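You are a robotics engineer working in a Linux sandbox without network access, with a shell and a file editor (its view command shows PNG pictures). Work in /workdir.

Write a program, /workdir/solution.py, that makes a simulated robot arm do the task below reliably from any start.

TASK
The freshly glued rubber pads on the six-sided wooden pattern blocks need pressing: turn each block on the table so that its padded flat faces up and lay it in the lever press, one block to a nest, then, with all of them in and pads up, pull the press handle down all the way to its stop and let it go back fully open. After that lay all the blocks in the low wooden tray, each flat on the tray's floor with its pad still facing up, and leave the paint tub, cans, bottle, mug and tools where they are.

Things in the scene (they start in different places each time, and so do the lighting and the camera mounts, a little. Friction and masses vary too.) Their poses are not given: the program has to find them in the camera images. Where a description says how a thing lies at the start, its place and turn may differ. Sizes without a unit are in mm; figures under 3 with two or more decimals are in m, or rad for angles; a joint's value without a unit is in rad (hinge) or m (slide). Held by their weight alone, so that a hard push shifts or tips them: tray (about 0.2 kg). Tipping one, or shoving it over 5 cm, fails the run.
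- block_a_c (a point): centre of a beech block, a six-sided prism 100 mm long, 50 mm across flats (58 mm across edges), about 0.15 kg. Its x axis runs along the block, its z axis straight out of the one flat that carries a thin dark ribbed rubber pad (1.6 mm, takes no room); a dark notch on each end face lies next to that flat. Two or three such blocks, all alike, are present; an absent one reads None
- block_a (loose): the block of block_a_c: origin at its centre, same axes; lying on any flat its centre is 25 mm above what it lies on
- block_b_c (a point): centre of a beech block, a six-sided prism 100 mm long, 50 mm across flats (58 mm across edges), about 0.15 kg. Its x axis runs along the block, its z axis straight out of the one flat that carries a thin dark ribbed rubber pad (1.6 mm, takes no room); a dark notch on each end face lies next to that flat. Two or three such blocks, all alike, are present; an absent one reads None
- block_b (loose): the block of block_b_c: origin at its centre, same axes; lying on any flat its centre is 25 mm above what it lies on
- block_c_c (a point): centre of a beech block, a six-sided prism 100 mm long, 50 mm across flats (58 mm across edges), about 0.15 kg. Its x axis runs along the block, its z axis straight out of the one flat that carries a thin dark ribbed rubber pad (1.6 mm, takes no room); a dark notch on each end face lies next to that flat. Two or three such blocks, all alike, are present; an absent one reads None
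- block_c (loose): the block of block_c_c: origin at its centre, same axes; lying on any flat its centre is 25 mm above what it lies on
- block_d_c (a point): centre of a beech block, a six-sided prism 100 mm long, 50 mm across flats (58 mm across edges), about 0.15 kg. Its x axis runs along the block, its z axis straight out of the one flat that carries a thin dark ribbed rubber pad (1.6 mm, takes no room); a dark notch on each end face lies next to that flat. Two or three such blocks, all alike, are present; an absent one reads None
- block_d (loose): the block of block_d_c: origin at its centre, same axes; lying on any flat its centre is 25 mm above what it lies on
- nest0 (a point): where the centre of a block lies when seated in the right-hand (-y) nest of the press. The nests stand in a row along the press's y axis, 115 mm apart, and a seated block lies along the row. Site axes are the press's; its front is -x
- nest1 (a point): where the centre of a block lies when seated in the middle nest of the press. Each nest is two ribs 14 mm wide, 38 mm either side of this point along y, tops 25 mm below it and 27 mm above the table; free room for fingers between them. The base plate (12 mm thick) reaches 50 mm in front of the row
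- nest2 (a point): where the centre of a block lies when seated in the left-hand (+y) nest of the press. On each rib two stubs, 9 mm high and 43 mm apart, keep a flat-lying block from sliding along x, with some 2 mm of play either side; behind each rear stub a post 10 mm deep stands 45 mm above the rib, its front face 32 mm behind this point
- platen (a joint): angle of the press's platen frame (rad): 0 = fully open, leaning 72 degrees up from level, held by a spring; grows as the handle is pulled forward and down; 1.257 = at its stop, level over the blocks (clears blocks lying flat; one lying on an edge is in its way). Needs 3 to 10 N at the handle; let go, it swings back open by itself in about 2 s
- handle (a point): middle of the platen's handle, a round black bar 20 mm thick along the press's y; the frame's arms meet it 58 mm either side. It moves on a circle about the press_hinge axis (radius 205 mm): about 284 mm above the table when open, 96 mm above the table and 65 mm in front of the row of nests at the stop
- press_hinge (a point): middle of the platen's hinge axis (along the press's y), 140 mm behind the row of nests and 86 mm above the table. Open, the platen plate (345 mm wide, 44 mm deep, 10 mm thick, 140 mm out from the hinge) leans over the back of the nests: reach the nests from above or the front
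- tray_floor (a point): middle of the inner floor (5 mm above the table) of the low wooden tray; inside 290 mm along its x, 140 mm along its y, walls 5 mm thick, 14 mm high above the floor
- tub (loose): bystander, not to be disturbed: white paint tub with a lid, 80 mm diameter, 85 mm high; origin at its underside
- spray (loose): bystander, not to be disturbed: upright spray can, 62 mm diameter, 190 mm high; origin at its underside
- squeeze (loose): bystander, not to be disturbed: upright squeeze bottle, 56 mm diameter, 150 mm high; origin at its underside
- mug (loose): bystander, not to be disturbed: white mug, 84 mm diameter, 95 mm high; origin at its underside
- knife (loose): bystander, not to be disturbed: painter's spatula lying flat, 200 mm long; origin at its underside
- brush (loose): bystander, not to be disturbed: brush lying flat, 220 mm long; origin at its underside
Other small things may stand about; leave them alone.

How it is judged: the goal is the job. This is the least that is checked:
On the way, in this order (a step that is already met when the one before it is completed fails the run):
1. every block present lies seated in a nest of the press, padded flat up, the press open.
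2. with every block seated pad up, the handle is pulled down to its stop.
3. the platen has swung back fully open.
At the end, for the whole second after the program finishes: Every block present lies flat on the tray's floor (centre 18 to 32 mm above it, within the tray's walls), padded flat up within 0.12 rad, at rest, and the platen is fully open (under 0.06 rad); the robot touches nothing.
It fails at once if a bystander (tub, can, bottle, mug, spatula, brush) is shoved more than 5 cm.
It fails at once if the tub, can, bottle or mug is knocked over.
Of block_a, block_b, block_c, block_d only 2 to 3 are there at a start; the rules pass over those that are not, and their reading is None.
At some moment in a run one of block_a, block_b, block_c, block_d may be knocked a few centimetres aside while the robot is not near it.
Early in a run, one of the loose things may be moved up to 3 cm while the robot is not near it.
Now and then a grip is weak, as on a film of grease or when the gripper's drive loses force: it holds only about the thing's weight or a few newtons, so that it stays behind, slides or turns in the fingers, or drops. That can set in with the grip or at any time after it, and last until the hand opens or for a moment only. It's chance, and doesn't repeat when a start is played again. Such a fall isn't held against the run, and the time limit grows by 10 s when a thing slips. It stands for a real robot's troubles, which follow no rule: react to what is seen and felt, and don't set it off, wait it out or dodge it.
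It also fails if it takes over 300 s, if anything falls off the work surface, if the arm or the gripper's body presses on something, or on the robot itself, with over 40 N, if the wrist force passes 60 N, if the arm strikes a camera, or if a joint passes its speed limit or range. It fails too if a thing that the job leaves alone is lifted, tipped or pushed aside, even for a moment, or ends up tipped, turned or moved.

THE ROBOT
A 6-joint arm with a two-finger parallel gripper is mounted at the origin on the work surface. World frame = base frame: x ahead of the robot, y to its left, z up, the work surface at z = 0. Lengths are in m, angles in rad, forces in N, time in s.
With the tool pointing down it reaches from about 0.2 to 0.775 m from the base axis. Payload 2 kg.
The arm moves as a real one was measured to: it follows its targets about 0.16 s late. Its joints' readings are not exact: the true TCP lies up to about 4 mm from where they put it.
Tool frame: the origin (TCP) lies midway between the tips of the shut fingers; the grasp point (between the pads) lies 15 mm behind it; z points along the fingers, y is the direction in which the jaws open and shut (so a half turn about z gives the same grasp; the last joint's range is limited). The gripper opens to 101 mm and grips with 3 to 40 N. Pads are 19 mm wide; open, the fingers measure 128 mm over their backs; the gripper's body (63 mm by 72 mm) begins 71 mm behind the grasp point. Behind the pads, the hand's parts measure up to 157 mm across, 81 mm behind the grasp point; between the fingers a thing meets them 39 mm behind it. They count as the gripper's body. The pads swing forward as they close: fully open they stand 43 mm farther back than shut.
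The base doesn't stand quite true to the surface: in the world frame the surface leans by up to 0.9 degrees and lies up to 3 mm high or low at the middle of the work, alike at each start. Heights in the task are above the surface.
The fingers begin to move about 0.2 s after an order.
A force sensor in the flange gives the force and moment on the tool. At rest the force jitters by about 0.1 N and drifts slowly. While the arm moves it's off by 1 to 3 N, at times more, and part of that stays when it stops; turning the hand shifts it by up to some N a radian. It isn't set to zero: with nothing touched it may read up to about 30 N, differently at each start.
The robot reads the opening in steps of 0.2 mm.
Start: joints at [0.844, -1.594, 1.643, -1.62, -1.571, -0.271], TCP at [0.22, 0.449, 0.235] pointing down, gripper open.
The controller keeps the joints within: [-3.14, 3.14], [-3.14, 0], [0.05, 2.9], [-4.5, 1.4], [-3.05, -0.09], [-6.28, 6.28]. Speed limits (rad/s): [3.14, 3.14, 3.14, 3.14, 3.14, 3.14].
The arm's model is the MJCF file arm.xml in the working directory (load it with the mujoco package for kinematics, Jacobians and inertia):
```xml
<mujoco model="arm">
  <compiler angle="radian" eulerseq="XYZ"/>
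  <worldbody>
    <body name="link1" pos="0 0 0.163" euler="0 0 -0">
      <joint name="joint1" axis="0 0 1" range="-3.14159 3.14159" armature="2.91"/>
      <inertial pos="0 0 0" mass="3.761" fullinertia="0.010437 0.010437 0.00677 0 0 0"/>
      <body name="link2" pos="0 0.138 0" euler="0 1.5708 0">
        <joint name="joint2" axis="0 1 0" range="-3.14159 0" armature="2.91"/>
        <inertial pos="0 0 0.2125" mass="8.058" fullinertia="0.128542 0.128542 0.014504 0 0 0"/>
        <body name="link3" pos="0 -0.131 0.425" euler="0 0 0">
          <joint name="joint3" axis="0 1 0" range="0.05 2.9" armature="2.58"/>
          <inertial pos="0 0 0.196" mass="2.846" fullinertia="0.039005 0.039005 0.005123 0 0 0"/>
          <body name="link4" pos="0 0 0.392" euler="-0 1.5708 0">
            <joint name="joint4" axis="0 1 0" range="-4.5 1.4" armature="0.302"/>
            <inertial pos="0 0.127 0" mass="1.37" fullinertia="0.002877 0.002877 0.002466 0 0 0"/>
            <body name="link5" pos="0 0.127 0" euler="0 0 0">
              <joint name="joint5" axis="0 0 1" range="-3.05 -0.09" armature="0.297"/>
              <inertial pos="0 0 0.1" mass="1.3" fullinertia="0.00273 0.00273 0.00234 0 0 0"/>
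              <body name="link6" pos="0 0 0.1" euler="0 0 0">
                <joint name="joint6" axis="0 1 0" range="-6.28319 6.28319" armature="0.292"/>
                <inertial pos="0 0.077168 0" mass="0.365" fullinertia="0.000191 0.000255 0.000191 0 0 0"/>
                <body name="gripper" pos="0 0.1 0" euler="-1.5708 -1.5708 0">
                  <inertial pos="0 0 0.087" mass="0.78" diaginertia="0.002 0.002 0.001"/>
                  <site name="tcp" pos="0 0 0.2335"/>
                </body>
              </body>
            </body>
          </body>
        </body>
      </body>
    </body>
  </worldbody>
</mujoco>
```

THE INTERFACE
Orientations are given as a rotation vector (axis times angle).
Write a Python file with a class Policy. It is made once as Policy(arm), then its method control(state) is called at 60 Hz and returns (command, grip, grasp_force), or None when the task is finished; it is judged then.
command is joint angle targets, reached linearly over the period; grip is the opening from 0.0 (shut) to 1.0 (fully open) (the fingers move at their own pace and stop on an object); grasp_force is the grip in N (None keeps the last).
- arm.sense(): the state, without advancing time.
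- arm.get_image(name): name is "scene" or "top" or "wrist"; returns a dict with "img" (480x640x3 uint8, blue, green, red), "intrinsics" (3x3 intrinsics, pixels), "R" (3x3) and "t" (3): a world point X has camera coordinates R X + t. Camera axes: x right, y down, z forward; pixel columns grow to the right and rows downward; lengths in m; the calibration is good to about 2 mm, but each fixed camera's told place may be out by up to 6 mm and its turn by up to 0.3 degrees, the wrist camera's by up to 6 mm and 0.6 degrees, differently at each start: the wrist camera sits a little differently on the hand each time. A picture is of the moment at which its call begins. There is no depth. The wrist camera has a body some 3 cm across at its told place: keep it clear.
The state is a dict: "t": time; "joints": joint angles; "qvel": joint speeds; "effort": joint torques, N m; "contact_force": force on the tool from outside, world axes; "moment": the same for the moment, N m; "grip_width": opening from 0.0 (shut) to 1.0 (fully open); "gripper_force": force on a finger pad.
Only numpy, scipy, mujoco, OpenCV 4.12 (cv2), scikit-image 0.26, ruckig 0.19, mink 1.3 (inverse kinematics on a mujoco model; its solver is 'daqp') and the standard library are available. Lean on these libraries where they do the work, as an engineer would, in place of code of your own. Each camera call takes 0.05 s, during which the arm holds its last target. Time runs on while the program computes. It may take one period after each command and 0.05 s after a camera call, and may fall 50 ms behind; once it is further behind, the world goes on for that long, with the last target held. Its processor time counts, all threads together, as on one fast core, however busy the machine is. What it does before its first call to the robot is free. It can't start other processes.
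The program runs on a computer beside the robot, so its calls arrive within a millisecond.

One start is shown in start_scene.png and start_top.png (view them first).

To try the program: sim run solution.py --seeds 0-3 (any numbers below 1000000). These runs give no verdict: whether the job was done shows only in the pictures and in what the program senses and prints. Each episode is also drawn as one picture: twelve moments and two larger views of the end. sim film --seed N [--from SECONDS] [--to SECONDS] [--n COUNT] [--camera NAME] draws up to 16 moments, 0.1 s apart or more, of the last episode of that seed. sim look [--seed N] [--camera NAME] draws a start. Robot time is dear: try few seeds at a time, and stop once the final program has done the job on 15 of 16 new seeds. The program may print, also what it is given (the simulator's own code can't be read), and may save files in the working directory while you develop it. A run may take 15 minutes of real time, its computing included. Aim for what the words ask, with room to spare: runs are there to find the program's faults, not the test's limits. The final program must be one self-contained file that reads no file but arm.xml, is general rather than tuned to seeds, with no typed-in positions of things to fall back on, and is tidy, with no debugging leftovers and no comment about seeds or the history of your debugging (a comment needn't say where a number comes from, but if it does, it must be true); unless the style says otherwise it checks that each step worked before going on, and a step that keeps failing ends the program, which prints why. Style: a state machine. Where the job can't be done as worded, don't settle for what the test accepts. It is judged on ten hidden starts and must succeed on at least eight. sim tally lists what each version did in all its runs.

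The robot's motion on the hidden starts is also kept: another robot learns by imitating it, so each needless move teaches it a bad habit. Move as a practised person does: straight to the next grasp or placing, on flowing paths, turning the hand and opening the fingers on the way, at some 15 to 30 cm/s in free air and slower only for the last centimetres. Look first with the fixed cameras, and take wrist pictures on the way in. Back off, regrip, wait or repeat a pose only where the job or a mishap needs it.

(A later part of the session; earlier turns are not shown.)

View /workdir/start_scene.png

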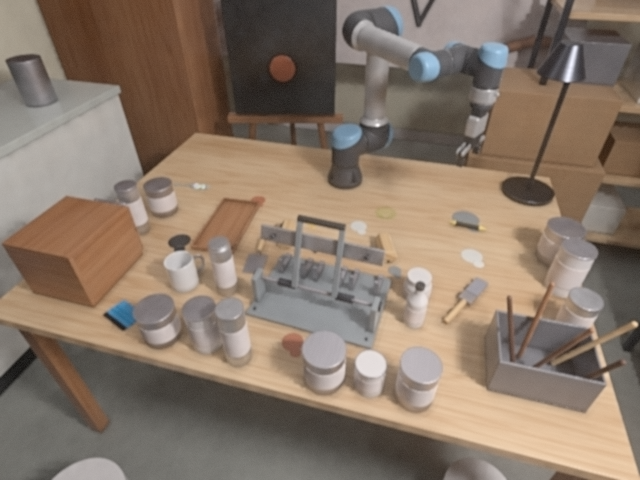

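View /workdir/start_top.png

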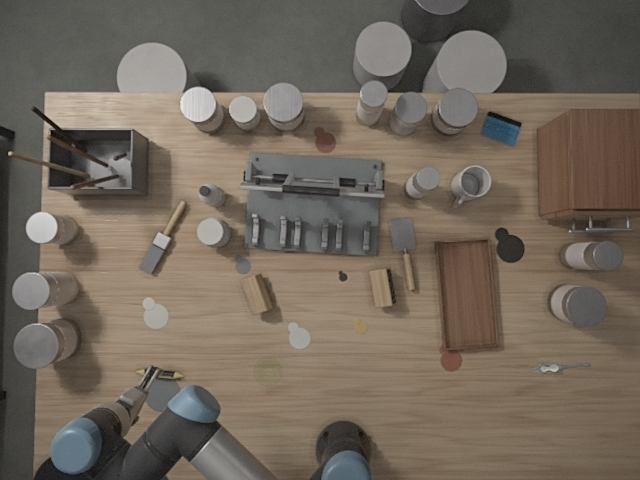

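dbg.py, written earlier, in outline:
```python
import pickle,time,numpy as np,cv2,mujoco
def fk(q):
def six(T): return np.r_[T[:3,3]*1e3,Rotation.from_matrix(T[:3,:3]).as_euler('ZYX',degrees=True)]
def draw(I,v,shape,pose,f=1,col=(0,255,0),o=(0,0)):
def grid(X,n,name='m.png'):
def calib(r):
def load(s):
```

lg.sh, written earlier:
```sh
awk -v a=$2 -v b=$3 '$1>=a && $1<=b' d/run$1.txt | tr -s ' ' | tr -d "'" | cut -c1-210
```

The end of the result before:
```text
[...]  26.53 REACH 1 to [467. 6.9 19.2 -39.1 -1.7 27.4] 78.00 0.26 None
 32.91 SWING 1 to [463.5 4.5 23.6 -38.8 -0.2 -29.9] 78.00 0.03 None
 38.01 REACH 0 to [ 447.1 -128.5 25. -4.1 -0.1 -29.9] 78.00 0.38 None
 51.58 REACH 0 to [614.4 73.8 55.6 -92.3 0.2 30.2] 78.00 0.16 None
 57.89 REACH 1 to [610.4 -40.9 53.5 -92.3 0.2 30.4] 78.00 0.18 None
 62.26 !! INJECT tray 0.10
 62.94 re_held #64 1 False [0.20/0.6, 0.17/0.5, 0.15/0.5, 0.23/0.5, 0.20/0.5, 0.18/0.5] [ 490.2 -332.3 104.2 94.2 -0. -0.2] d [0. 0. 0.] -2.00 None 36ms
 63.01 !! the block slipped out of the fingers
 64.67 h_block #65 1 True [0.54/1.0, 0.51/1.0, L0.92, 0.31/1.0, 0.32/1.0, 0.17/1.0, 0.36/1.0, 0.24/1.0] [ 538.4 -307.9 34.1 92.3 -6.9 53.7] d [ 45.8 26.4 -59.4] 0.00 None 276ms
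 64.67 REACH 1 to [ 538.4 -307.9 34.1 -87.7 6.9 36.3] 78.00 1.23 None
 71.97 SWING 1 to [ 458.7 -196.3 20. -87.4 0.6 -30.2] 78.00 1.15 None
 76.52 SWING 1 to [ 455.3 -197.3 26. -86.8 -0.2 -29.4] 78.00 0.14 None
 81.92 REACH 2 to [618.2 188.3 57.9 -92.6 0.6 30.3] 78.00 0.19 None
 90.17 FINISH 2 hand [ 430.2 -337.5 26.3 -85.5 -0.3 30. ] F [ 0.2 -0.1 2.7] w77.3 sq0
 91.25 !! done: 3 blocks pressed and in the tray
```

```bash
cd /workdir; sh lg.sh 7 43.7 48; echo; sh lg.sh 9 18.8 24;echo; sh lg.sh 9 56.6 69; echo; sh lg.sh 8 24.5 36; sh lg.sh 8 44 51; echo; sh lg.sh 10 26.5 33; cat > show3.py <<'E'
from dbg import *
import sys
X=[];C={}
for a in sys.argv[1:]:
    s,k=a.split(':')
    if s not in C:C[s]=load(s)[1]
    p=C[s][int(k)];v=view(p);I=v.img.copy();K=[]
    for n,pose,sc,*_ in sorted(p['fits'],key=lambda a:-a[2]):
        if sc>.42 and 'BLOCK' in n and all(distance(pose,q)>.04 for q in K):K.append(pose);draw(I,v,globals()[n],pose)
    cv2.putText(I,f"{a} {p['t']:.1f}",(5,20),0,.6,(0,255,255),2);X.append(I)
grid(X,3)
E
python3 show3.py 7:41 7:43 7:46 9:22 9:25 9:52 9:54 8:31 8:32 8:9 10:29 10:31
```

View /workdir/m.png

```text
 43.75 SEARCH 0 hand [ 521.9 -302. 159.7 93.5 0.9 -29.9] F [ 0.5 0.6 -0.4] w69.1 sq0
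 43.75 h_block #41 0 True [0.51/1.0, L0.82, 0.24/1.0, 0.42/1.0, 0.28/1.0, 0.28/1.0, 0.27/0.8, 0.14/0.9] [ 580.9 -272.5 33.4 94.7 -9.2 112.1] d [ 38.6 27.1 -58.1] -1.50 None 278ms
 43.75 REACH 0 hand [ 521.9 -302. 159.7 93.5 0.9 -29.9] F [0. 0. 0.] w69.1 sq0 to [ 583.3 -302. 28.6 94.7 -9.2 22.1] 78.00 1.93 None
 44.75 e_block #42 0 True [0.49/1.0, 0.65/1.0] [ 578.9 -272. 33.4 94.6 -9.4 114.7] d [-2. 0.5 0.1] -2.00 None 12ms
 45.42 e_block #43 0 True [0.52/1.0, 0.47/1.0, L0.59] [ 581.6 -272.9 31.4 94.2 -0.1 120.1] d [ 2.8 -0.9 -2. ] -2.00 None 14ms
 46.68 GRASP 0 hand [ 584.3 -302.9 33.7 94.2 -0.6 29.8] F [-0.3 -0.5 -0.1] w78.1 sq0
 47.45 CARRY 0 hand [ 582.6 -303.2 36.7 94.2 0. 30.2] F [-9.1 2.3 25.8] w50.5 sq20
 47.57 !! the hand met something
 47.57 RECOVER 0 hand [ 582.4 -303.2 37. 94.2 0. 30.1] F [-7.3 1.2 18.5] w50.3 sq22

 18.88 SEARCH 0 hand [574.9 -23.2 159.7 -89.4 0.5 30.1] F [ 0.4 -0.1 -0.5] w69.1 sq0
 18.88 h_block #20 0 True [0.61/0.8, L0.95, 0.40/0.8] [478. -69.7 25.9 -54.8 0.2 59. ] d [-114.4 -46.3 -72.8] 0.00 None 72ms
 18.88 REACH 0 hand [574.9 -23.2 159.7 -89.4 0.5 30.1] F [0. 0. 0.] w69.1 sq0 to [478. -69.7 25.9 -54.8 0.2 29. ] 78.00 0.21 None
 19.32 e_block #21 0 True [0.49/1.0, L0.96] [477.3 -69.5 24.4 -54.6 -0.4 120. ] d [-0.7 0.1 -1.5] 0.00 None 8ms
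 19.52 e_block #22 0 True [0.47/0.9, 0.47/0.9, L0.97] [476.7 -69.8 24. -54.8 -0.5 179.9] d [-0.6 -0.2 -0.4] -1.50 None 16ms
 20.65 e_block #23 0 True [0.61/1.0] [477.7 -68.2 22.8 -54.6 -0.5 179.9] d [ 1. 1.6 -1.2] -2.00 None 8ms
 21.95 GRASP 0 hand [477.1 -68.6 25. -54.7 -0.5 29.9] F [ 0.1 -0.1 -0.4] w78.1 sq0
 22.47 CARRY 0 hand [478.3 -68. 23.4 -54.6 -0.6 30. ] F [-0.1 2.9 7.2] w49.5 sq23
 22.47 SET_DOWN 0 hand [478.3 -68. 23.4 -54.6 -0.6 30. ] F [-0.1 2.9 7.2] w49.5 sq23 to [452.9 -43.2 23. -54.6 -0. -30. ] 78.00 2.14 None
 23.92 !! the hand met something
 23.92 RECOVER 0 hand [457.1 -45. 37.7 -54.7 -0.2 -25.1] F [ 7.4 -1.1 16.2] w47.6 sq26

 56.67 SEARCH 0 hand [ 505.5 -339.7 159.7 89.5 2. -29.7] F [-0.4 -0.3 -0.3] w69.1 sq0
 56.67 h_block #52 0 True [0.48/1.0, L0.69, 0.27/1.0, 0.35/0.9, 0.18/1.0, 0.31/1.0, 0.16/1.0, 0.26/1.0] [ 578.5 -357. 26.1 90.5 -0.1 169.4] d [ 49.6 -15.2 -51.3] -1.50 None 480ms
 56.67 REACH 0 hand [ 505.5 -339.7 159.7 89.5 2. -29.7] F [0. 0. 0.] w69.1 sq0 to [ 578.5 -357. 26.1 90.5 -0.1 19.4] 78.00 2.16 None
 57.83 e_block #53 0 True [0.41/1.0, 0.61/1.0] [ 577.2 -356.9 26.8 90.2 -0.2 169.4] d [-1.4 0.1 0.7] -2.00 None 8ms
 58.51 e_block #54 0 True [0.31/1.0, 0.64/1.0] [ 576.6 -356.9 27.3 90.2 -0.1 166.9] d [-0.6 -0.1 0.5] -2.00 None 16ms
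 59.73 GRASP 0 hand [ 577.1 -356.9 29.7 90.2 -0.1 17.1] F [-0.4 0. 0.2] w78.1 sq0
 60.24 CARRY 0 hand [ 576.2 -357.1 27.6 90.2 -0.1 16.9] F [-3.3 0.8 4.8] w49.5 sq25
 60.74 !! the block slipped out of the fingers
 60.74 RECOVER 0 hand [ 580.5 -356.9 51.7 90.2 -0.2 16.9] F [-0.2 -0.5 0.2] w43.1 sq0
 62.38 SEARCH 0 hand [ 598.4 -357. 159.6 90.2 -0.1 16.9] F [ 0.4 0.5 -0.4] w69.1 sq0
 62.38 h_block #57 0 True [0.46/1.0, L0.28, 0.25/1.0, 0.28/0.7, 0.15/0.7, 0.25/0.6, 0.13/0.7, 0.26/0.4] [ 577.8 -356. 28.3 91.5 4.8 171.1] d [ -2.7 0.7 -23.2] -0.20 None 384ms
 62.38 REACH 0 hand [ 598.4 -357. 159.6 90.2 -0.1 16.9] F [ 0. -0. 0.] w69.1 sq0 to [ 577.8 -356. 28.3 91.5 4.8 21.1] 78.00 2.16 None
 62.98 e_block #58 0 True [0.49/1.0, 0.47/1.0, 0.60/1.0] [ 578.3 -355.3 30.3 91.7 5.6 170.7] d [0.5 0.7 2. ] -0.20 None 12ms
 63.18 e_block #59 0 True [0.46/1.0, 0.46/1.0, 0.64/1.0] [ 577.9 -355.4 29.3 91.7 6.8 170.9] d [-0.3 -0.1 -1. ] -0.20 None 16ms
 63.48 e_block #60 0 True [0.41/1.0, 0.44/1.0, 0.61/1.0, 0.62/1.0] [ 577.5 -356.6 27.7 90.7 -0.1 171.5] d [-0.4 -1.2 -1.7] -1.70 None 20ms
 64.47 e_block #61 0 True [0.34/1.0, 0.60/1.0] [ 577.2 -356.8 27.4 90.4 0.2 169.8] d [-0.3 -0.2 -0.2] -2.00 None 12ms
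 65.70 GRASP 0 hand [ 577.8 -356.8 30. 90.4 0.2 19.9] F [-0.4 0.1 -0.3] w78.1 sq0
 66.23 CARRY 0 hand [ 577. -357. 28.1 90.4 0.2 19.8] F [-3.2 0.5 6.2] w49.5 sq27
 67.41 re_held #64 0 True [0.56/0.6] [ 528.4 -408.2 124.5 90.4 -1. 151.7] d [ 0.4 -0.1 0.7] -2.00 None 4ms
 68.12 re_held #65 0 True [0.63/0.6] [ 416.3 -494.8 102.5 90.4 0.1 120.8] d [-0.2 0.1 0.3] -2.00 None 8ms
 68.19 SET_DOWN 0 hand [ 418.4 -496. 90.4 89.8 0.6 -29.6] F [ 1.3 -0.2 -1.5] w49.5 sq26 to [ 437.2 -497. 24.4 89.8 0.5 -30. ] 78.00 2.79 None

 24.71 re_held #29 0 True [0.65/0.6] [569.3 196.1 116.4 92.2 -0.6 1. ] d [0.1 0.1 0.3] -2.00 None 4ms
 24.71 fixture #29 F True [0.56/0.2] [594.8 80.4 3.6 1. -1.3 0.7] d [0.5 0. 2.9] 8ms
 24.77 SET_DOWN 0 hand [573.1 194.7 109.1 91.1 -0.1 -29.2] F [-1.3 -0.6 -0.9] w49.5 sq25 to [591.6 194.1 56.5 90.5 -0.2 -30.3] 78.00 0.45 nest
 25.56 RELEASE 0 hand [590.9 194. 56.1 90.5 -0.2 -30.3] F [-1.7 -1.9 4. ] w49.5 sq25
 25.91 e_block #30 0 True [0.67/0.7, 0.70/0.7] [590.3 194.6 57.1 90.7 -0.5 -0.6] d [-0.6 -0.1 0.6] -2.00 nest 12ms
 25.98 REACH_HANDLE 0 hand [590.9 194. 56.6 90.5 -0.2 -30.3] F [-0.8 -0.4 2.2] w75.6 sq0
 27.43 fixture #31 F True [0.54/0.6] [595.5 78.7 3.1 1. -1.4 0.6] d [ 0.7 -1.7 -0.5] 8ms
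 27.43 platen #31 [0.53/0.5] [ 1.7 -0.6 0. ]
 27.43 e_block #31 0 False [0.19/1.0, 0.20/1.0] [590.3 194.6 57.1 90.7 -0.5 -0.6] d [0. 0. 0.] -2.00 nest 12ms
 27.43 h_block #31 0 False [0.32/1.0, 0.19/1.0, 0.36/1.0, 0.27/1.0, 0.25/1.0, 0.15/1.0, 0.19/1.0, 0.14/1.0] [590.3 194.6 57.1 90.7 -0.5 -0.6] d [0. 0. 0.] -2.00 nest 331ms
 27.80 !! a block has left its nest
 27.80 REACH 0 hand [628. 78.7 321.5 91. -0.7 -14.6] F [0.5 0.1 0.2] w60.1 sq0 to [590.3 194.6 57.1 90.7 -0.5 -30.6] 78.00 0.15 None
 29.00 e_block #32 0 False [0.22/1.0, 0.21/1.0] [590.3 194.6 57.1 90.7 -0.5 -0.6] d [0. 0. 0.] -2.00 None 12ms
 29.00 h_block #32 0 True [0.22/1.0, 0.14/1.0, 0.21/1.0, 0.13/1.0, 0.34/0.6, 0.22/0.6, 0.57/0.6, L0.96] [588.2 266.5 53.8 102.6 -0. -0.2] d [-2.2 71.9 -3.4] -0.20 None 76ms
 29.22 e_block #33 0 True [0.51/0.8, 0.36/0.8, 0.54/0.8, 0.46/0.8, L0.91] [588.7 264.8 54.2 103.8 4.4 1.8] d [ 0.6 -1.7 0.4] -1.70 None 24ms
 29.95 e_block #34 0 True [0.29/1.0, 0.44/1.0, L0.92] [590.1 262. 52.8 103.8 11.9 3.4] d [ 1.4 -2.7 -1.4] -2.00 None 16ms
 31.25 GRASP 0 hand [589.4 262.1 55.1 103.8 11.5 -26.7] F [-0.1 -0.4 0.1] w78.1 sq0
 31.77 CARRY 0 hand [590.2 262.1 53.1 103.8 11.9 -26.7] F [-0.1 0.5 1.7] w49.9 sq24
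 32.28 re_held #37 0 True [0.30/0.6, 0.71/0.5, 0.73/0.5, 0.49/0.6, 0.31/0.6, 0.16/0.9] [584.3 256.3 83. 90.1 29.5 -2.1] d [ 3. -6.9 0.2] -2.00 None 33ms
 32.28 fixture #37 F False [0.35/0.2] [595.5 78.7 3.1 1. -1.4 0.6] d [0. 0. 0.] 8ms
 33.05 re_held #38 0 True [0.72/0.5] [575.1 181.4 113.8 89. 2.3 -1.5] d [-0.2 0. 0.2] -2.00 None 8ms
 33.05 fixture #38 F True [0.64/0.2] [594.7 80.6 2.7 0.9 -1.5 0.5] d [-0.8 1.9 -0.4] 4ms
 33.12 SET_DOWN 0 hand [574.4 187.5 111.1 103.7 -16.1 -32.5] F [ 0.5 0.3 -1.4] w49.9 sq25 to [588.7 201. 59. 105. -17.5 -32.9] 78.00 0.27 nest
 33.80 RELEASE 0 hand [588. 200.4 60.2 104.9 -17.5 -32.9] F [-0.8 -3.3 4.9] w49.9 sq25
 34.15 e_block #39 0 True [0.71/0.7, 0.79/0.7] [589.7 193.8 56.6 89.6 -0.1 -0.4] d [-1.2 -0.7 -0.4] -2.00 nest 12ms
 34.22 REACH_HANDLE 0 hand [588. 200.4 60.7 104.9 -17.5 -32.9] F [-0.6 -0.5 2.1] w76.0 sq0
 35.63 fixture #40 F True [0.58/0.6] [595.6 78.5 2.2 0.9 -1.4 0.5] d [ 0.8 -2.2 -0.5] 8ms
 35.63 platen #40 [0.52/0.5] [ 2.5 -0.6 0.3]
 44.47 CARRY 1 hand [594.4 -35.7 52.4 90.5 -0.4 -30.3] F [-1. 0.5 2.7] w49.5 sq25
 48.87 re_held #46 1 True [0.70/0.5] [ 479.7 -297.8 124.2 -142.7 0.3 -0.1] d [0.3 0.5 0.9] -2.00 None 8ms
 48.87 fixture #46 F True [0.63/0.4] [ 405.2 -332.7 -5.6 -5.4 0.4 -1.5] d [ 0.3 -2.7 -5.6] 8ms
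 49.58 re_held #47 1 True [0.75/0.5] [ 472.1 -336.5 105.9 -96.5 -1.5 -0.2] d [ 0.1 -0. -0. ] -2.00 None 8ms
 49.58 fixture #47 F True [0.58/0.5] [ 406.3 -331.4 -11.1 -5.7 0.2 -2.6] d [ 1.1 1.3 -5.5] 8ms
 49.65 SET_DOWN 1 hand [ 475.2 -338. 94.1 84.2 1.7 -29.1] F [ 1.7 -0.4 -2.9] w49.5 sq25 to [ 496.1 -339.6 17.8 84.3 2.8 -29.2] 78.00 0.07 tray
 50.13 RELEASE 1 hand [ 494.6 -339.4 27. 84.4 2.7 -29.1] F [-3.4 -2.5 7.6] w49.5 sq26
 50.48 e_block #48 1 True [0.71/0.7, 0.73/0.7] [ 493.6 -338.9 26.1 -95.2 0.4 0.4] d [-1. -0.1 -1.7] -2.00 tray 16ms
 50.55 REACH 0 hand [ 494.6 -339.4 27.5 84.4 2.7 -29.1] F [-0.8 0.4 2.6] w75.6 sq0 to [589.7 193.8 56.6 89.6 -0.1 -30.4] 78.00 0.17 None

 26.53 SEARCH 1 hand [583.3 74.9 159.7 -92. 0.5 31.1] F [ 0.4 0.2 -0.1] w69.1 sq0
 26.53 h_block #29 1 True [0.45/0.6, L0.97, 0.32/0.5, 0.26/0.9, 0.15/0.9, 0.21/0.8, 0.14/0.8, 0.19/0.9] [467. 6.9 19.2 140.9 1.7 2.6] d [-133.8 -68.7 -80.3] -0.20 None 327ms
 26.53 REACH 1 hand [583.3 74.9 159.7 -92. 0.5 31.1] F [0. 0. 0.] w69.1 sq0 to [467. 6.9 19.2 -39.1 -1.7 27.4] 78.00 0.26 None
 27.34 e_block #30 1 True [0.57/1.0, 0.60/1.0] [467. 7.7 24.2 141. 0.1 120.6] d [-0.1 0.8 5. ] -1.50 None 12ms
 28.54 e_block #31 1 True [0.59/1.0] [464.9 6.7 23.2 141.4 0. 120.2] d [-2.1 -1. -1.1] -2.00 None 7ms
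 29.84 GRASP 1 hand [465.4 7.3 25.4 -38.6 -0. -30.2] F [-0.1 -0. -0.1] w78.1 sq0
 30.36 CARRY 1 hand [464.9 6.6 23.5 -38.6 -0. -30.2] F [-1.6 0.2 5.6] w49.7 sq24
 30.36 SET_DOWN 1 hand [464.9 6.6 23.5 -38.6 -0. -30.2] F [-1.6 0.2 5.6] w49.7 sq24 to [464.9 6.5 23.4 -38.6 -0. 30. ] 78.00 1.00 None
 32.48 RELEASE 1 hand [464.5 6.3 22. -38.6 -0. 30. ] F [-8.1 1.3 15.1] w49.5 sq26
 32.83 e_block #34 1 True [0.65/0.7] [463.5 4.5 23.6 141.2 0.2 59.9] d [-1.1 -1.9 1.9] -2.00 None 8ms
 32.91 SWING 1 hand [464.5 6.2 22.4 -38.6 -0. 30. ] F [-0.1 -0.3 2.4] w77.3 sq0 to [463.5 4.5 23.6 -38.8 -0.2 -29.9] 78.00 0.03 None
```

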